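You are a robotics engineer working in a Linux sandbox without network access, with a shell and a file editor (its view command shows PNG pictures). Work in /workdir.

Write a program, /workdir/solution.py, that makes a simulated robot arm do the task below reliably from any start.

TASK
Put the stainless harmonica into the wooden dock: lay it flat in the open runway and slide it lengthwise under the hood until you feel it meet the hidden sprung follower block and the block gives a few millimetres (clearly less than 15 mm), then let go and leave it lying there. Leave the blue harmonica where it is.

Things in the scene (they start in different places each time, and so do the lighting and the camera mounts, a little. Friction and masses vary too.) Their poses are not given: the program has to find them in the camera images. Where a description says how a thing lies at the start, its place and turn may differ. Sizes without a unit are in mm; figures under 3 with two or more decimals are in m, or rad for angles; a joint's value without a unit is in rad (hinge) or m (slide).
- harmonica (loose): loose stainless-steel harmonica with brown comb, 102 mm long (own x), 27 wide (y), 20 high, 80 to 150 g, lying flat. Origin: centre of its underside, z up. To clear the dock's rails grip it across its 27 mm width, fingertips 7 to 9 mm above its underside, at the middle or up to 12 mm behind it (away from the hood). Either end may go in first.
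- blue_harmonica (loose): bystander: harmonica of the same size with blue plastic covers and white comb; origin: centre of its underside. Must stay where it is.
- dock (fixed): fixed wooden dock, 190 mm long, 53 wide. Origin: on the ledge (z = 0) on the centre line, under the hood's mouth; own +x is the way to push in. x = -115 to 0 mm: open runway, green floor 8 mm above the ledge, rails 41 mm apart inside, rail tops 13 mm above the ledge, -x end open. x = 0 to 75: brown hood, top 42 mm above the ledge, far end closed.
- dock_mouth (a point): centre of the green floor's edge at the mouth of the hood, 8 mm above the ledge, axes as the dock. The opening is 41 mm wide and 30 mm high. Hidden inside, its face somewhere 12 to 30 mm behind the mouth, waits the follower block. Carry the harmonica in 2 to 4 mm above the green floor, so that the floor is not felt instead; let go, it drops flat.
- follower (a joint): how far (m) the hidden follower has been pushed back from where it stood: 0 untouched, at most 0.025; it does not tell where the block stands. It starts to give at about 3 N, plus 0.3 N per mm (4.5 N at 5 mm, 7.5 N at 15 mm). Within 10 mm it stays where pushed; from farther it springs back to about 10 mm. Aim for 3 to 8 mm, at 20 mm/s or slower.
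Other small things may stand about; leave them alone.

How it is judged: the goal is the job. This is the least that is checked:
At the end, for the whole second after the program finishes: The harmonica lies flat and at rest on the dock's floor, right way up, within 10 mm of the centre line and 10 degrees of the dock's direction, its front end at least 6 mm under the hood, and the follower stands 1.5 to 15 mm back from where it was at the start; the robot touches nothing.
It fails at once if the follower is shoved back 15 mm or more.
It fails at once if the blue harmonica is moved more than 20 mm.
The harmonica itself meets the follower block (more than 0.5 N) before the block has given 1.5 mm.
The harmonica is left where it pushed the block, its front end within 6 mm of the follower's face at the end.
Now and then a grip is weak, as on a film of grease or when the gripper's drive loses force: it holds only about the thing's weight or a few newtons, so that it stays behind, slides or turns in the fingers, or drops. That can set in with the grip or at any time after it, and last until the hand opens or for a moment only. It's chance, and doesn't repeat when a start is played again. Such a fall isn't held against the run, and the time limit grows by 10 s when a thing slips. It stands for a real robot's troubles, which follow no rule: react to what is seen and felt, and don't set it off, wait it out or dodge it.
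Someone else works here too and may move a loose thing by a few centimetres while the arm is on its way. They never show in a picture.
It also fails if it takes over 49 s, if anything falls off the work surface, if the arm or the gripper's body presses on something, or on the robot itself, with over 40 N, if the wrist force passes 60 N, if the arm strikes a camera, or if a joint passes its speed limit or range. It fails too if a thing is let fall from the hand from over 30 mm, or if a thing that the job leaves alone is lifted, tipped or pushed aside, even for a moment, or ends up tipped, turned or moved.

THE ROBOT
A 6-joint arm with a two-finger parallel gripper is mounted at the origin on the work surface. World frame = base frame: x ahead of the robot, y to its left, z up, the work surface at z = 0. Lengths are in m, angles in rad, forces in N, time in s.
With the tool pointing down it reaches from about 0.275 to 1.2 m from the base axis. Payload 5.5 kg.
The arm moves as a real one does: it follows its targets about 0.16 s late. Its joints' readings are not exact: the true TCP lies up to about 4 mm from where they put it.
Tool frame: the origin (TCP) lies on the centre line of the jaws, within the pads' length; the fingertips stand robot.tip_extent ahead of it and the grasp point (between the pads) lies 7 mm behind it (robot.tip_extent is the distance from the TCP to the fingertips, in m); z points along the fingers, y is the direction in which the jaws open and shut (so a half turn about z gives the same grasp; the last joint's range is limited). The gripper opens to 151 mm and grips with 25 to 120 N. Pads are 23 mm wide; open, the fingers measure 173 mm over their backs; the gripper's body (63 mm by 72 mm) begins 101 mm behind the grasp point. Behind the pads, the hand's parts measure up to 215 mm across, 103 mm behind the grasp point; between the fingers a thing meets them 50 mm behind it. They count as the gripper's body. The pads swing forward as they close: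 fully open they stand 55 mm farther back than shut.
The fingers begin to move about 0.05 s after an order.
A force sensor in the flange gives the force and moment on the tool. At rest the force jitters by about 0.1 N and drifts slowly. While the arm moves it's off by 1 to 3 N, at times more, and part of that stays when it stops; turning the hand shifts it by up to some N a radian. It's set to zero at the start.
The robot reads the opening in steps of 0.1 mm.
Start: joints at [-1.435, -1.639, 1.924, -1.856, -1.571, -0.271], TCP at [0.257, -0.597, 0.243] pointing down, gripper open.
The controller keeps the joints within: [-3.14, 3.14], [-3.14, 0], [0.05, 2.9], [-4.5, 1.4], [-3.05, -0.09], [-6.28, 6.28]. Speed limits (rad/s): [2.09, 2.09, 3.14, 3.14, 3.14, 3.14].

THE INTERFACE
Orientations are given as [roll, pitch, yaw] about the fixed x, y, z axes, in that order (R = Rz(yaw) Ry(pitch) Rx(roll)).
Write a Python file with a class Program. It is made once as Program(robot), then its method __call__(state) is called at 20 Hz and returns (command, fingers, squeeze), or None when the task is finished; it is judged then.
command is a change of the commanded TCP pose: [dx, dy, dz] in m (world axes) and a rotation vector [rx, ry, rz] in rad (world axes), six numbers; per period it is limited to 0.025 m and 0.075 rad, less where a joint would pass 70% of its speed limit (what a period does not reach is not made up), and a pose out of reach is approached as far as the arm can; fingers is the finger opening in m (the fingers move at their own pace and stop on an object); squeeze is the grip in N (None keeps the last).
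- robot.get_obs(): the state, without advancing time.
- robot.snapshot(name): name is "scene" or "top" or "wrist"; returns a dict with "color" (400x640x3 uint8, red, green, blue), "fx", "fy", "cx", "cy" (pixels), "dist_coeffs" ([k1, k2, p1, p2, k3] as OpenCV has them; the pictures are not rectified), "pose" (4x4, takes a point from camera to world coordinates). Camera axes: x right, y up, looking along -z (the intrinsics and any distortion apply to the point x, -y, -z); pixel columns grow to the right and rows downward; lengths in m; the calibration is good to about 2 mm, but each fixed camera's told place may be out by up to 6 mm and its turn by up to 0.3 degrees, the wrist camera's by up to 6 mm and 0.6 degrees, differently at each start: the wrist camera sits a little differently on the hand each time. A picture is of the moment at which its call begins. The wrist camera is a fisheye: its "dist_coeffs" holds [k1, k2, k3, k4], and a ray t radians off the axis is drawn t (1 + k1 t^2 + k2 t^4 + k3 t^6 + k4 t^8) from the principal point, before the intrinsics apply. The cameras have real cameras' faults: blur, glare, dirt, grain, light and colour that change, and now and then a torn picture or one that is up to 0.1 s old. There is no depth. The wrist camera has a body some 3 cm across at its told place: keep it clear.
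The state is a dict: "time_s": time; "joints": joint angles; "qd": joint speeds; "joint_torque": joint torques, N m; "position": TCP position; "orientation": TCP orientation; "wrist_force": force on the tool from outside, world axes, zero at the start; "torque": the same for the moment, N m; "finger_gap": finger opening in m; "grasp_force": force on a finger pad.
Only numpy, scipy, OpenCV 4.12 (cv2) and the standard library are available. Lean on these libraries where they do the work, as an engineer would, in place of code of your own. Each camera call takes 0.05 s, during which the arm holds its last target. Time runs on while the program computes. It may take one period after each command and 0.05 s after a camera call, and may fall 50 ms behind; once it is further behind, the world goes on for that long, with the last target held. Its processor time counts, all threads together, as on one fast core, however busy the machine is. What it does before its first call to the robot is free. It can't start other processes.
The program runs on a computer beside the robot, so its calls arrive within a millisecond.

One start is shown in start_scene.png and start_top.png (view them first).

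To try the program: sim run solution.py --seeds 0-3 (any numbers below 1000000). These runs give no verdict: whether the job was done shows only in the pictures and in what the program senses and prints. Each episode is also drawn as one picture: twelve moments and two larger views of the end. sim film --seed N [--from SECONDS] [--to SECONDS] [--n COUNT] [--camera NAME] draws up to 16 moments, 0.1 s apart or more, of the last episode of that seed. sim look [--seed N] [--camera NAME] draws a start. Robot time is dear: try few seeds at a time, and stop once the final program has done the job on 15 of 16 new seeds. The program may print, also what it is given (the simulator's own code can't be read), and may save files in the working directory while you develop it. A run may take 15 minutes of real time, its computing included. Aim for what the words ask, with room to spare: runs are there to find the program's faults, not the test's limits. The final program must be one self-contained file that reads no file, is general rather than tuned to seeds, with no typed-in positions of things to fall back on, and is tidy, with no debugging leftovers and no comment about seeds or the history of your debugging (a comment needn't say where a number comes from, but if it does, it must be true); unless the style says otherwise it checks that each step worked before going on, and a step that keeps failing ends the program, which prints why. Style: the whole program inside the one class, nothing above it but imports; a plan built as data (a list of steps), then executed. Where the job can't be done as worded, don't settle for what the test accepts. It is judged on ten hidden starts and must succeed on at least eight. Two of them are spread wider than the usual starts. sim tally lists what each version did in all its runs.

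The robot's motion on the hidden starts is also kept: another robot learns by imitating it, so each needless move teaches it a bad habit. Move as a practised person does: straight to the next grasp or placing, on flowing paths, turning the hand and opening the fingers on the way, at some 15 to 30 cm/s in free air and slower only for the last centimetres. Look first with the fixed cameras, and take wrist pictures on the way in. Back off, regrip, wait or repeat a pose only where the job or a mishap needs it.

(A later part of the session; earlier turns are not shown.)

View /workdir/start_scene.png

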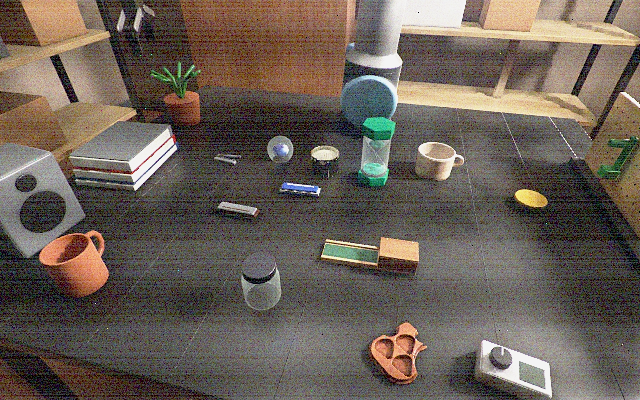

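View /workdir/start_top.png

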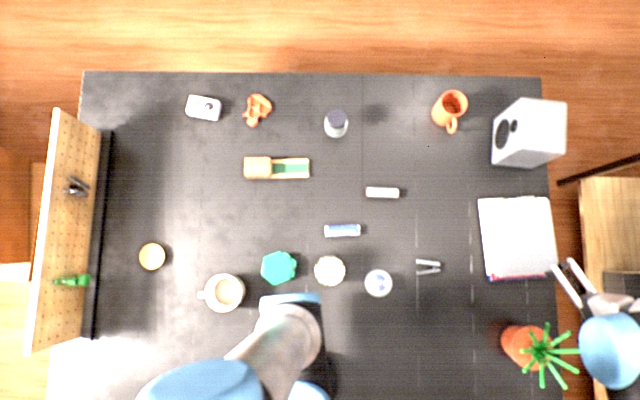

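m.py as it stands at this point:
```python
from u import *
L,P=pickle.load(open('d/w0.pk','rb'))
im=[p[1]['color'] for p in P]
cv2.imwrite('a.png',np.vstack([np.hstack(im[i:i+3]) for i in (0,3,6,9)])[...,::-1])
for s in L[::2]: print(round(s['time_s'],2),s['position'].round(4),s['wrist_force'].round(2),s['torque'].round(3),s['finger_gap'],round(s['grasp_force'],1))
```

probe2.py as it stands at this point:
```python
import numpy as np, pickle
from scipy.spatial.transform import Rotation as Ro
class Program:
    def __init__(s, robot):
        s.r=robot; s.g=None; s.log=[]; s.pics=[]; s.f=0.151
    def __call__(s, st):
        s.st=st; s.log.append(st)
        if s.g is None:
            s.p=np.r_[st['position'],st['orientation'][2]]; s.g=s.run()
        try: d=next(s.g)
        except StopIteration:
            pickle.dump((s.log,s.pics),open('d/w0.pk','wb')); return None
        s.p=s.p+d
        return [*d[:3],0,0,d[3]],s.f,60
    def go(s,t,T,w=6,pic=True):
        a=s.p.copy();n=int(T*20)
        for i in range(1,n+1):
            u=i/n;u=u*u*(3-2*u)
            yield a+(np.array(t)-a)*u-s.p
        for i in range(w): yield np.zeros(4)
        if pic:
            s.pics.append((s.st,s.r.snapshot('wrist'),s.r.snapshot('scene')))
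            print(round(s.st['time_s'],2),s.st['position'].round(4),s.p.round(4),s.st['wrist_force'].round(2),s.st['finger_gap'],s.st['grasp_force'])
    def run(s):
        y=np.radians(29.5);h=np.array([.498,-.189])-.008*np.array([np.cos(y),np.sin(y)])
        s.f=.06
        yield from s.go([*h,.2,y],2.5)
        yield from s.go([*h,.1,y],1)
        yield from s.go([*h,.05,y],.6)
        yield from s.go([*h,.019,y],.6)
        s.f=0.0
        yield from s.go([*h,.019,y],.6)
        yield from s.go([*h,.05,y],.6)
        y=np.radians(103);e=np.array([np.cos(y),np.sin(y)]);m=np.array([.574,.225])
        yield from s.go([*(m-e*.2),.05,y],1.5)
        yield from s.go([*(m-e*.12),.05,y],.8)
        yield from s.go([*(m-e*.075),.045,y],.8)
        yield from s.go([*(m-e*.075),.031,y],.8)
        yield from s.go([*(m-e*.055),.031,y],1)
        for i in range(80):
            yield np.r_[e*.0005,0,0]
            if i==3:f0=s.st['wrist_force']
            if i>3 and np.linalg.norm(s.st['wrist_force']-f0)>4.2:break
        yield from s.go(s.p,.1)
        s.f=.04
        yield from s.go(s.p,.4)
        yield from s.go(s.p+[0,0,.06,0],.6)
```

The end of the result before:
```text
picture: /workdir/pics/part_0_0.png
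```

```bash
cd /workdir; python3 - <<'E'
s=open('probe2.py').read()
s=s.replace("        try: d=next(s.g)\n","        try:\n            if np.linalg.norm(st['wrist_force'])>28: raise StopIteration\n            d=next(s.g)\n")
open('probe2.py','w').write(s)
E
sim run probe2.py --seeds 1; python3 m.py
```

View /workdir/a.png

```text
seed 1: ran (20.55 s)
  peaks (forces smoothed over 0.04 s; joint_speed as a share of its limit): {'wrist_N': 17.8, 'joint_speed': 0.25}
  printed:
    2.8 [ 0.491  -0.1931  0.2   ] [ 0.491  -0.1929  0.2     0.5149] [ 0.26  6.71 -0.27] 0.06 0.0
    4.2 [ 0.491  -0.1929  0.1001] [ 0.491  -0.1929  0.1     0.5149] [ 0.66  6.73 -0.18] 0.06 0.0
    5.2 [ 0.491  -0.1929  0.0502] [ 0.491  -0.1929  0.05    0.5149] [0.9  7.21 0.84] 0.06 0.0
    6.2 [ 0.491  -0.1929  0.0191] [ 0.491  -0.1929  0.019   0.5149] [0.32 6.97 0.42] 0.06 0.0
    7.2 [ 0.4917 -0.1935  0.0197] [ 0.491  -0.1929  0.019   0.5149] [-0.7   7.22 11.99] 0.023125 60.97299926026608
    8.2 [ 0.491  -0.1929  0.0498] [ 0.491  -0.1929  0.05    0.5149] [ 1.15  7.06 -1.21] 0.023 60.973179629007035
    10.1 [0.6188 0.03   0.0499] [0.619  0.0301 0.05   1.7977] [-4.15  7.11 -1.3 ] 0.023 60.988764896230805
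    11.3 [0.6009 0.1079 0.0499] [0.601  0.1081 0.05   1.7977] [-4.36  6.69 -1.49] 0.023 60.98763077516708
    12.5 [0.5908 0.1518 0.0449] [0.5909 0.1519 0.045  1.7977] [-4.37  7.22 -0.54] 0.023 60.98772810060119
    13.7 [0.5907 0.1519 0.0309] [0.5909 0.1519 0.031  1.7977] [-4.02  7.73 -0.75] 0.023 60.987416058564605
    15.1 [0.5863 0.1714 0.0309] [0.5864 0.1714 0.031  1.7977] [-4.33  6.81 -1.03] 0.023 60.987256020245795
    17.35 [0.5824 0.1881 0.0309] [0.5824 0.1885 0.031  1.7977] [-4.48  2.96 -0.72] 0.023 61.00287377951808
    18.15 [0.5824 0.1885 0.031 ] [0.5824 0.1885 0.031  1.7977] [-4.4   7.6  -0.01] 0.04 0.0
    19.15 [0.5825 0.1885 0.0908] [0.5824 0.1885 0.091  1.7977] [-4.24  6.82 -0.72] 0.04 0.0
seed 1 drawn, picture: /workdir/pics/film_14_1.png
1 run
0.0 [ 0.2572 -0.597   0.243 ] [0. 0. 0.] [0.015 0.01  0.006] 0.15075 0.0
0.1 [ 0.2573 -0.5969  0.243 ] [ 0.04 -0.27  0.15] [-0.047  0.014 -0.015] 0.146375 0.0
0.2 [ 0.2581 -0.5955  0.2429] [-0.09 -0.53 -0.23] [-0.092  0.048  0.013] 0.134375 0.0
0.3 [ 0.2605 -0.5913  0.2424] [-0.29 -0.12  0.42] [-0.097  0.051  0.001] 0.11875000000000001 0.0
0.4 [ 0.2647 -0.5841  0.2416] [ 0.08 -0.6   1.31] [-0.125  0.06   0.009] 0.1 0.0
0.5 [ 0.2707 -0.5738  0.2405] [-0.31  0.68  0.78] [-0.091  0.046 -0.002] 0.0805 0.0
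0.6 [ 0.2783 -0.5608  0.2391] [ 0.47  0.33 -0.43] [-0.079  0.048  0.016] 0.0645 0.0
0.7 [ 0.2873 -0.5453  0.2376] [ 0.64 -0.21 -1.75] [-0.056  0.046  0.009] 0.06 0.0
0.8 [ 0.2976 -0.5277  0.2357] [ 0.21 -0.45  0.07] [-0.042  0.021 -0.003] 0.06 0.0
0.9 [ 0.309  -0.5082  0.2336] [0.84 1.51 0.34] [-0.053  0.013  0.03 ] 0.06 0.0
1.0 [ 0.3212 -0.4872  0.2314] [0.84 0.36 1.69] [-0.028  0.02   0.013] 0.06 0.0
1.1 [ 0.3341 -0.4649  0.229 ] [-0.24  1.6  -0.37] [-0.007  0.015  0.034] 0.06 0.0
1.2 [ 0.3476 -0.4418  0.2266] [ 1.41  2.1  -0.6 ] [-0.013 -0.004  0.041] 0.06 0.0
1.3 [ 0.3614 -0.418   0.224 ] [0.8  2.63 2.36] [ 0.008 -0.033  0.065] 0.06 0.0
1.4 [ 0.3754 -0.3939  0.2215] [ 2.83  3.32 -0.72] [ 0.029 -0.027  0.058] 0.06 0.0
1.5 [ 0.3893 -0.3699  0.2189] [ 1.61  3.45 -0.59] [ 0.032 -0.011  0.077] 0.06 0.0
1.6 [ 0.403  -0.3461  0.2164] [ 0.67  6.12 -1.6 ] [ 0.037 -0.042  0.068] 0.06 0.0
1.7 [ 0.4164 -0.323   0.2139] [ 0.38  3.5  -0.73] [ 0.065 -0.026  0.06 ] 0.06 0.0
1.8 [ 0.4291 -0.3009  0.2115] [0.4  6.14 1.41] [ 0.063 -0.033  0.082] 0.06 0.0
1.9 [ 0.4412 -0.28    0.2093] [2.36 5.65 1.27] [ 0.075 -0.041  0.086] 0.06 0.0
2.0 [ 0.4523 -0.2606  0.2072] [ 1.56  5.99 -0.5 ] [ 0.101 -0.05   0.09 ] 0.06 0.0
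2.1 [ 0.4623 -0.2432  0.2053] [ 1.34  6.37 -0.23] [ 0.09  -0.047  0.081] 0.06 0.0
2.2 [ 0.4711 -0.2279  0.2037] [ 2.47  7.05 -1.49] [ 0.131 -0.054  0.102] 0.06 0.0
2.3 [ 0.4784 -0.2151  0.2024] [2.15 7.14 0.2 ] [ 0.131 -0.071  0.101] 0.06 0.0
2.4 [ 0.4841 -0.205   0.2013] [1.44 6.28 0.98] [ 0.142 -0.078  0.111] 0.06 0.0
2.5 [ 0.488  -0.1982  0.2005] [ 1.09  7.45 -0.25] [ 0.169 -0.072  0.106] 0.06 0.0
2.6 [ 0.4901 -0.1946  0.2002] [ 0.61  7.23 -0.35] [ 0.106 -0.032  0.12 ] 0.06 0.0
2.7 [ 0.4907 -0.1934  0.2   ] [0.42 6.51 0.11] [ 0.066 -0.013  0.103] 0.06 0.0
2.8 [ 0.491  -0.1931  0.2   ] [ 0.26  6.71 -0.27] [ 0.047 -0.003  0.099] 0.06 0.0
3.0 [ 0.4911 -0.193   0.1999] [-0.31  6.56  0.18] [0.052 0.003 0.133] 0.06 0.0
3.1 [ 0.4912 -0.193   0.1979] [-0.02  6.72  0.79] [ 0.047 -0.     0.105] 0.06 0.0
3.2 [ 0.4912 -0.1931  0.1922] [1.63 6.63 0.6 ] [ 0.051 -0.022  0.098] 0.06 0.0
3.3 [ 0.4912 -0.193   0.1826] [0.11 6.68 0.52] [0.047 0.003 0.116] 0.06 0.0
3.4 [ 0.4912 -0.1931  0.1704] [0.89 5.86 1.23] [ 0.035 -0.016  0.086] 0.06 0.0
3.5 [ 0.4912 -0.1931  0.1564] [ 0.57  7.08 -0.64] [0.042 0.011 0.1  ] 0.06 0.0
3.6 [ 0.4912 -0.1931  0.1418] [ 0.96  6.19 -1.28] [ 0.032 -0.001  0.107] 0.06 0.0
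3.7 [ 0.4911 -0.193   0.128 ] [ 0.57  6.24 -1.41] [ 0.039 -0.012  0.104] 0.06 0.0
3.8 [ 0.491  -0.1929  0.116 ] [ 1.53  6.9  -0.35] [ 0.061 -0.009  0.114] 0.06 0.0
3.9 [ 0.4909 -0.1929  0.107 ] [-0.08  6.76 -0.3 ] [ 0.044 -0.032  0.119] 0.06 0.0
4.0 [ 0.4909 -0.1928  0.1022] [ 0.25  6.95 -0.81] [ 0.057 -0.009  0.098] 0.06 0.0
4.1 [ 0.4909 -0.1928  0.1006] [ 0.34  7.16 -0.75] [ 0.04  -0.014  0.105] 0.06 0.0
4.2 [ 0.491  -0.1929  0.1001] [ 0.66  6.73 -0.18] [ 0.039 -0.002  0.114] 0.06 0.0
4.4 [ 0.4911 -0.193   0.0998] [0.36 6.89 0.59] [0.04  0.004 0.119] 0.06 0.0
4.5 [ 0.4912 -0.1931  0.0972] [1.11 6.63 1.89] [ 0.06  -0.001  0.114] 0.06 0.0
4.6 [ 0.4913 -0.1931  0.0902] [1.31 6.15 1.97] [ 0.029 -0.02   0.093] 0.06 0.0
4.7 [ 0.4912 -0.1931  0.0798] [ 1.27  5.64 -0.28] [0.06  0.002 0.111] 0.06 0.0
4.8 [ 0.4912 -0.193   0.0684] [1.23 6.87 0.7 ] [ 0.037 -0.021  0.1  ] 0.06 0.0
4.9 [ 0.491  -0.1929  0.0585] [ 0.36  6.9  -0.22] [ 0.044 -0.011  0.093] 0.06 0.0
5.0 [ 0.4909 -0.1928  0.0527] [0.09 5.85 0.01] [ 0.036 -0.006  0.091] 0.06 0.0
5.1 [ 0.4909 -0.1928  0.0507] [0.87 7.26 0.07] [ 0.045 -0.015  0.098] 0.06 0.0
5.2 [ 0.491  -0.1929  0.0502] [0.9  7.21 0.84] [ 0.05  -0.033  0.11 ] 0.06 0.0
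5.4 [ 0.4911 -0.193   0.0499] [0.78 6.88 1.38] [ 0.058 -0.026  0.095] 0.06 0.0
5.5 [ 0.4911 -0.193   0.0483] [0.61 6.31 1.18] [ 0.044 -0.004  0.113] 0.06 0.0
5.6 [ 0.4912 -0.1931  0.0439] [-0.18  7.48  0.4 ] [0.028 0.004 0.118] 0.06 0.0
5.7 [ 0.4911 -0.193   0.0375] [0.31 6.17 0.17] [ 0.043 -0.014  0.101] 0.06 0.0
5.8 [ 0.4911 -0.193   0.0304] [ 1.05  6.37 -0.15] [ 0.044 -0.002  0.098] 0.06 0.0
5.9 [ 0.491  -0.1929  0.0243] [ 0.01  7.41 -0.16] [ 0.039 -0.008  0.119] 0.06 0.0
6.0 [ 0.4909 -0.1928  0.0207] [-0.7   5.94  0.26] [ 0.044 -0.015  0.103] 0.06 0.0
6.1 [ 0.4909 -0.1929  0.0194] [0.65 6.86 0.5 ] [ 0.047 -0.019  0.116] 0.06 0.0
6.2 [ 0.491  -0.1929  0.0191] [0.32 6.97 0.42] [ 0.054 -0.001  0.112] 0.06 0.0
6.4 [ 0.491  -0.1929  0.019 ] [0.2  6.66 0.25] [ 0.036 -0.01   0.113] 0.053625 0.0
6.5 [ 0.4911 -0.1929  0.019 ] [0.19 6.76 0.21] [0.049 0.003 0.095] 0.03775 0.0
6.6 [ 0.4915 -0.1934  0.0195] [-5.08 10.36 24.83] [1.598 2.32  0.13 ] 0.02325 60.0
6.7 [ 0.4917 -0.1935  0.0197] [-0.67  7.39 11.98] [0.362 0.58  0.099] 0.023125 61.0
6.8 [ 0.4917 -0.1935  0.0197] [-0.69  7.49 11.69] [0.359 0.561 0.111] 0.023125 61.0
6.9 [ 0.4917 -0.1935  0.0197] [-0.75  7.43 11.95] [0.367 0.591 0.112] 0.023125 61.0
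7.0 [ 0.4917 -0.1935  0.0197] [-0.66  7.52 11.95] [0.383 0.556 0.125] 0.023125 61.0
7.1 [ 0.4917 -0.1935  0.0197] [-0.6   7.31 11.89] [0.347 0.56  0.101] 0.023125 61.0
7.2 [ 0.4917 -0.1935  0.0197] [-0.7   7.22 11.99] [0.362 0.574 0.122] 0.023125 61.0
7.4 [ 0.4916 -0.1935  0.0198] [2.   5.66 3.75] [-0.243 -0.382  0.102] 0.023125 60.6
7.5 [ 0.4909 -0.1929  0.0208] [ 0.26  6.93 -1.29] [0.086 0.026 0.107] 0.023 61.0
7.6 [ 0.4908 -0.1928  0.025 ] [ 0.84  6.86 -2.33] [0.037 0.002 0.105] 0.023 61.0
7.7 [ 0.4909 -0.1928  0.0314] [ 0.81  6.19 -1.29] [ 0.037 -0.003  0.106] 0.023 61.0
7.8 [ 0.491  -0.1929  0.0385] [ 0.16  6.37 -0.14] [ 0.041 -0.005  0.112] 0.023 61.0
7.9 [ 0.4911 -0.193   0.0446] [ 0.58  6.48 -0.94] [0.043 0.015 0.084] 0.023 61.0
8.0 [ 0.4911 -0.193   0.0483] [ 1.09  6.64 -0.33] [ 0.034 -0.004  0.107] 0.023 61.0
8.1 [ 0.4911 -0.1929  0.0495] [ 0.7   6.62 -0.74] [0.06  0.002 0.132] 0.023 61.0
8.2 [ 0.491  -0.1929  0.0498] [ 1.15  7.06 -1.21] [0.032 0.001 0.128] 0.023 61.0
8.4 [ 0.4911 -0.1927  0.0499] [ 0.88  6.42 -0.94] [-0.043  0.053  0.106] 0.023 61.0
8.5 [ 0.4923 -0.1906  0.0499] [ 0.38  5.64 -1.28] [-0.119  0.092  0.079] 0.023 61.0
8.6 [ 0.4958 -0.1845  0.0499] [-0.87  7.2  -1.82] [-0.104  0.08   0.104] 0.023 61.0
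8.7 [ 0.5018 -0.1742  0.0499] [-0.13  5.51 -2.07] [-0.091  0.095  0.102] 0.023 61.0
8.8 [ 0.51   -0.1602  0.0499] [-0.07  5.25 -1.29] [-0.09   0.049  0.085] 0.023 61.0
8.9 [ 0.5199 -0.143   0.0499] [-1.79  5.27 -3.03] [-0.044  0.042  0.071] 0.023 61.0
9.0 [ 0.5312 -0.1235  0.05  ] [-1.41  6.02 -1.99] [-0.019  0.051  0.12 ] 0.023 61.0
9.1 [ 0.5434 -0.1024  0.05  ] [-1.96  6.13 -1.38] [0.023 0.014 0.111] 0.023 61.0
9.2 [ 0.5559 -0.0806  0.05  ] [-0.6   8.05  0.18] [0.048 0.002 0.105] 0.023 61.0
9.3 [ 0.5685 -0.0587  0.05  ] [-1.18  8.7  -1.17] [ 0.06  -0.02   0.088] 0.023 61.0
9.4 [ 0.5805 -0.0377  0.05  ] [-3.55  8.73 -2.49] [ 0.1   -0.029  0.11 ] 0.023 61.0
9.5 [ 0.5916 -0.0183  0.05  ] [-3.53  7.99 -1.77] [ 0.159 -0.039  0.11 ] 0.023 61.0
9.6 [ 0.6012 -0.0012  0.05  ] [-3.86  9.1  -0.44] [ 0.166 -0.055  0.094] 0.023 61.0
9.7 [0.6091 0.0126 0.05  ] [-3.11  8.05 -0.23] [ 0.183 -0.076  0.103] 0.023 61.0
9.8 [0.6146 0.0224 0.05  ] [-3.95  7.41  0.58] [ 0.255 -0.071  0.111] 0.023 61.0
9.9 [0.6175 0.0276 0.0499] [-4.57  7.97 -1.43] [ 0.177 -0.054  0.096] 0.023 61.0
10.0 [0.6185 0.0295 0.0499] [-4.11  7.38 -1.73] [ 0.062 -0.014  0.095] 0.023 61.0
10.1 [0.6188 0.03   0.0499] [-4.15  7.11 -1.3 ] [ 0.078 -0.004  0.077] 0.023 61.0
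10.3 [0.6188 0.0303 0.0499] [-3.59  6.27 -1.13] [-0.045 -0.005  0.066] 0.023 61.0
10.4 [0.6183 0.0328 0.0499] [-3.6   6.1  -1.18] [-0.121 -0.023  0.077] 0.023 61.0
10.5 [0.6168 0.0395 0.0499] [-3.03  6.62 -1.36] [-0.1   -0.013  0.07 ] 0.023 61.0
10.6 [0.6144 0.0501 0.0499] [-2.29  6.81 -1.85] [-0.071 -0.009  0.091] 0.023 61.0
10.7 [0.6114 0.0632 0.0499] [-4.29  6.72 -0.59] [0.03  0.003 0.068] 0.023 61.0
10.8 [0.6082 0.077  0.0499] [-4.88  8.35 -1.52] [0.075 0.028 0.048] 0.023 61.0
10.9 [0.6052 0.0898 0.0499] [-4.26  8.1  -0.42] [0.152 0.034 0.098] 0.023 61.0
11.0 [0.6028 0.0998 0.0499] [-4.18  7.23 -1.12] [0.223 0.059 0.039] 0.023 61.0
11.1 [0.6015 0.1054 0.0499] [-4.7   7.96 -1.23] [0.189 0.045 0.074] 0.023 61.0
11.2 [0.601  0.1074 0.0499] [-4.22  7.11 -0.86] [0.109 0.028 0.075] 0.023 61.0
11.3 [0.6009 0.1079 0.0499] [-4.36  6.69 -1.49] [0.057 0.022 0.084] 0.023 61.0
11.5 [0.6009 0.1082 0.0499] [-3.95  6.28 -1.25] [-0.023 -0.002  0.083] 0.023 61.0
11.6 [0.6006 0.1096 0.0498] [-4.45  6.74 -1.32] [-0.069 -0.012  0.076] 0.023 61.0
11.7 [0.5997 0.1133 0.0493] [-4.65  6.43 -1.91] [-0.044  0.01   0.077] 0.023 61.0
11.8 [0.5984 0.1193 0.0487] [-4.25  6.92 -1.16] [-0.002  0.001  0.084] 0.023 61.0
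11.9 [0.5967 0.1266 0.0478] [-4.25  7.5  -0.06] [ 0.027 -0.017  0.067] 0.023 61.0
12.0 [0.5948 0.1344 0.0469] [-3.2   6.18 -1.8 ] [0.073 0.04  0.062] 0.023 61.0
12.1 [0.5932 0.1417 0.0461] [-3.3   8.   -2.29] [0.098 0.01  0.093] 0.023 61.0
12.2 [0.5918 0.1473 0.0454] [-4.33  8.29 -0.97] [0.14  0.041 0.074] 0.023 61.0
12.3 [0.5911 0.1504 0.0451] [-4.11  7.72 -0.16] [0.156 0.039 0.078] 0.023 61.0
12.4 [0.5908 0.1515 0.0449] [-4.2   6.71 -0.72] [0.067 0.033 0.068] 0.023 61.0
12.5 [0.5908 0.1518 0.0449] [-4.37  7.22 -0.54] [0.083 0.018 0.081] 0.023 61.0
12.7 [0.5908 0.1519 0.0449] [-4.53  7.2   0.03] [0.062 0.028 0.078] 0.023 61.0
12.8 [0.5908 0.1519 0.0444] [-4.49  7.24 -0.25] [0.058 0.034 0.089] 0.023 61.0
12.9 [0.5908 0.1519 0.0433] [-3.36  7.71 -0.62] [0.062 0.028 0.073] 0.023 61.0
13.0 [0.5908 0.1519 0.0413] [-4.01  6.27 -0.2 ] [ 0.052 -0.005  0.077] 0.023 61.0
13.1 [0.5908 0.1519 0.039 ] [-4.49  7.84 -0.68] [0.063 0.038 0.083] 0.023 61.0
13.2 [0.5908 0.1519 0.0365] [-4.86  7.33 -0.14] [0.057 0.011 0.089] 0.023 61.0
13.3 [0.5907 0.1519 0.0342] [-3.92  8.32 -0.4 ] [0.058 0.004 0.081] 0.023 61.0
13.4 [0.5907 0.1519 0.0324] [-4.02  7.06 -0.51] [0.058 0.001 0.079] 0.023 61.0
13.5 [0.5907 0.1519 0.0314] [-4.19  7.88 -0.26] [ 0.068 -0.008  0.045] 0.023 61.0
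13.6 [0.5907 0.1519 0.031 ] [-3.85  7.69 -0.42] [0.079 0.017 0.064] 0.023 61.0
13.7 [0.5907 0.1519 0.0309] [-4.02  7.73 -0.75] [0.042 0.049 0.071] 0.023 61.0
13.9 [0.5908 0.152  0.0309] [-3.9   7.94 -0.69] [0.032 0.017 0.091] 0.023 61.0
14.0 [0.5907 0.1524 0.0309] [-3.74  7.48 -0.65] [ 0.029 -0.017  0.068] 0.023 61.0
14.1 [0.5904 0.1535 0.0309] [-4.34  7.66 -0.66] [0.015 0.016 0.087] 0.023 61.0
14.2 [0.59   0.1553 0.0309] [-3.47  7.45 -0.44] [0.03  0.011 0.076] 0.023 61.0
14.3 [0.5894 0.1577 0.0309] [-4.43  7.   -1.25] [0.027 0.011 0.082] 0.023 61.0
14.4 [0.5888 0.1604 0.0309] [-4.67  7.24 -0.84] [0.046 0.031 0.069] 0.023 61.0
14.5 [0.5882 0.1632 0.0309] [-4.76  8.02 -2.1 ] [0.051 0.03  0.068] 0.023 61.0
14.6 [0.5875 0.1659 0.0309] [-3.52  7.89 -1.58] [0.066 0.015 0.072] 0.023 61.0
14.7 [0.587  0.1683 0.0309] [-3.52  7.4  -1.1 ] [0.068 0.006 0.071] 0.023 61.0
14.8 [0.5866 0.17   0.0309] [-4.05  7.27 -1.22] [0.07  0.031 0.065] 0.023 61.0
14.9 [0.5864 0.171  0.0309] [-4.32  7.77 -1.25] [0.077 0.012 0.083] 0.023 61.0
15.0 [0.5863 0.1713 0.0309] [-4.22  7.19 -1.06] [0.044 0.018 0.078] 0.023 61.0
15.1 [0.5863 0.1714 0.0309] [-4.33  6.81 -1.03] [0.038 0.004 0.103] 0.023 61.0
15.3 [0.5862 0.1715 0.0309] [-4.75  7.19 -1.36] [0.038 0.022 0.093] 0.023 61.0
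15.4 [0.5861 0.1721 0.0309] [-3.95  7.1  -1.03] [0.044 0.02  0.085] 0.023 61.0
15.5 [0.5859 0.173  0.0309] [-3.82  6.7  -1.27] [0.029 0.003 0.075] 0.023 61.0
15.6 [0.5857 0.1739 0.0309] [-4.54  6.57 -1.52] [0.052 0.007 0.101] 0.023 61.0
15.7 [0.5855 0.1749 0.0309] [-4.66  6.47 -1.63] [0.041 0.041 0.089] 0.023 61.0
15.8 [0.5852 0.1758 0.0309] [-4.43  7.24 -1.82] [0.042 0.019 0.105] 0.023 61.0
15.9 [0.585  0.1768 0.0309] [-4.75  7.23 -1.87] [0.043 0.038 0.09 ] 0.023 61.0
16.0 [0.5848 0.1778 0.0309] [-4.75  6.56 -1.17] [0.049 0.023 0.091] 0.023 61.0
16.1 [0.5846 0.1788 0.0309] [-4.67  6.47 -0.84] [0.039 0.041 0.091] 0.023 61.0
16.2 [0.5843 0.1797 0.0309] [-5.1   6.93 -0.96] [0.045 0.023 0.092] 0.023 61.0
16.3 [0.5841 0.1807 0.0309] [-4.48  7.63 -1.11] [0.039 0.014 0.082] 0.023 61.0
16.4 [0.5839 0.1817 0.0309] [-4.36  6.73 -1.14] [0.045 0.035 0.068] 0.023 61.0
16.5 [0.5837 0.1827 0.0309] [-4.44  6.89 -1.25] [0.048 0.017 0.063] 0.023 61.0
16.6 [0.5834 0.1836 0.0309] [-4.21  6.01 -1.05] [-0.488 -0.083  0.118] 0.023 61.0
16.7 [0.5833 0.1844 0.0309] [-4.6   3.83 -0.58] [-1.241 -0.056  0.154] 0.023 61.0
16.8 [0.5831 0.1853 0.0309] [-4.46  3.24 -0.65] [-1.389 -0.024  0.17 ] 0.023 61.0
16.9 [0.5828 0.1862 0.0309] [-4.04  3.15 -0.87] [-1.511  0.049  0.179] 0.023 61.0
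17.0 [0.5826 0.1872 0.0309] [-4.73  2.91 -0.27] [-1.628  0.108  0.189] 0.023 61.0
17.1 [0.5824 0.1878 0.0309] [-4.64  2.89 -0.48] [-1.658  0.138  0.193] 0.023 61.0
17.2 [0.5824 0.188  0.0309] [-4.56  2.8  -0.44] [-1.713  0.133  0.209] 0.023 61.0
17.3 [0.5824 0.1881 0.0309] [-4.83  3.11 -0.5 ] [-1.713  0.091  0.175] 0.023 61.0
17.5 [0.5824 0.1881 0.0309] [-4.4   2.91 -0.58] [-1.73   0.067  0.189] 0.023 61.0
17.6 [0.5824 0.1884 0.031 ] [-4.25  7.51  0.53] [0.077 0.015 0.094] 0.037375 0.0
17.7 [0.5824 0.1885 0.031 ] [-4.29  7.7   0.11] [0.047 0.014 0.083] 0.04 0.0
17.8 [0.5824 0.1885 0.031 ] [-4.71  7.64  0.02] [0.062 0.008 0.072] 0.04 0.0
17.9 [0.5824 0.1885 0.031 ] [-4.37  7.69 -0.09] [0.062 0.021 0.089] 0.04 0.0
18.0 [0.5824 0.1885 0.031 ] [-4.32  7.76  0.36] [0.051 0.044 0.09 ] 0.04 0.0
18.1 [0.5824 0.1885 0.031 ] [-4.16  7.63  0.22] [0.057 0.018 0.073] 0.04 0.0
18.3 [0.5824 0.1885 0.031 ] [-4.28  7.68 -0.01] [0.062 0.019 0.075] 0.04 0.0
18.4 [0.5822 0.1885 0.0322] [-3.78  7.25 -0.99] [ 0.037 -0.009  0.072] 0.04 0.0
18.5 [0.5821 0.1884 0.0379] [-4.98  7.81 -0.58] [0.059 0.017 0.102] 0.04 0.0
18.6 [0.5823 0.1884 0.0485] [-4.79  7.59 -0.76] [0.054 0.027 0.074] 0.04 0.0
18.7 [0.5825 0.1885 0.062 ] [-3.98  7.13  0.08] [0.04  0.021 0.075] 0.04 0.0
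18.8 [0.5827 0.1885 0.0753] [-3.54  7.69  0.53] [0.036 0.025 0.075] 0.04 0.0
18.9 [0.5828 0.1885 0.085 ] [-4.17  6.67  1.53] [0.068 0.01  0.066] 0.04 0.0
19.0 [0.5828 0.1885 0.0894] [-4.15  7.39 -0.05] [0.053 0.037 0.077] 0.04 0.0
19.1 [0.5826 0.1885 0.0906] [-4.1   7.35 -0.56] [0.053 0.015 0.066] 0.04 0.0
```

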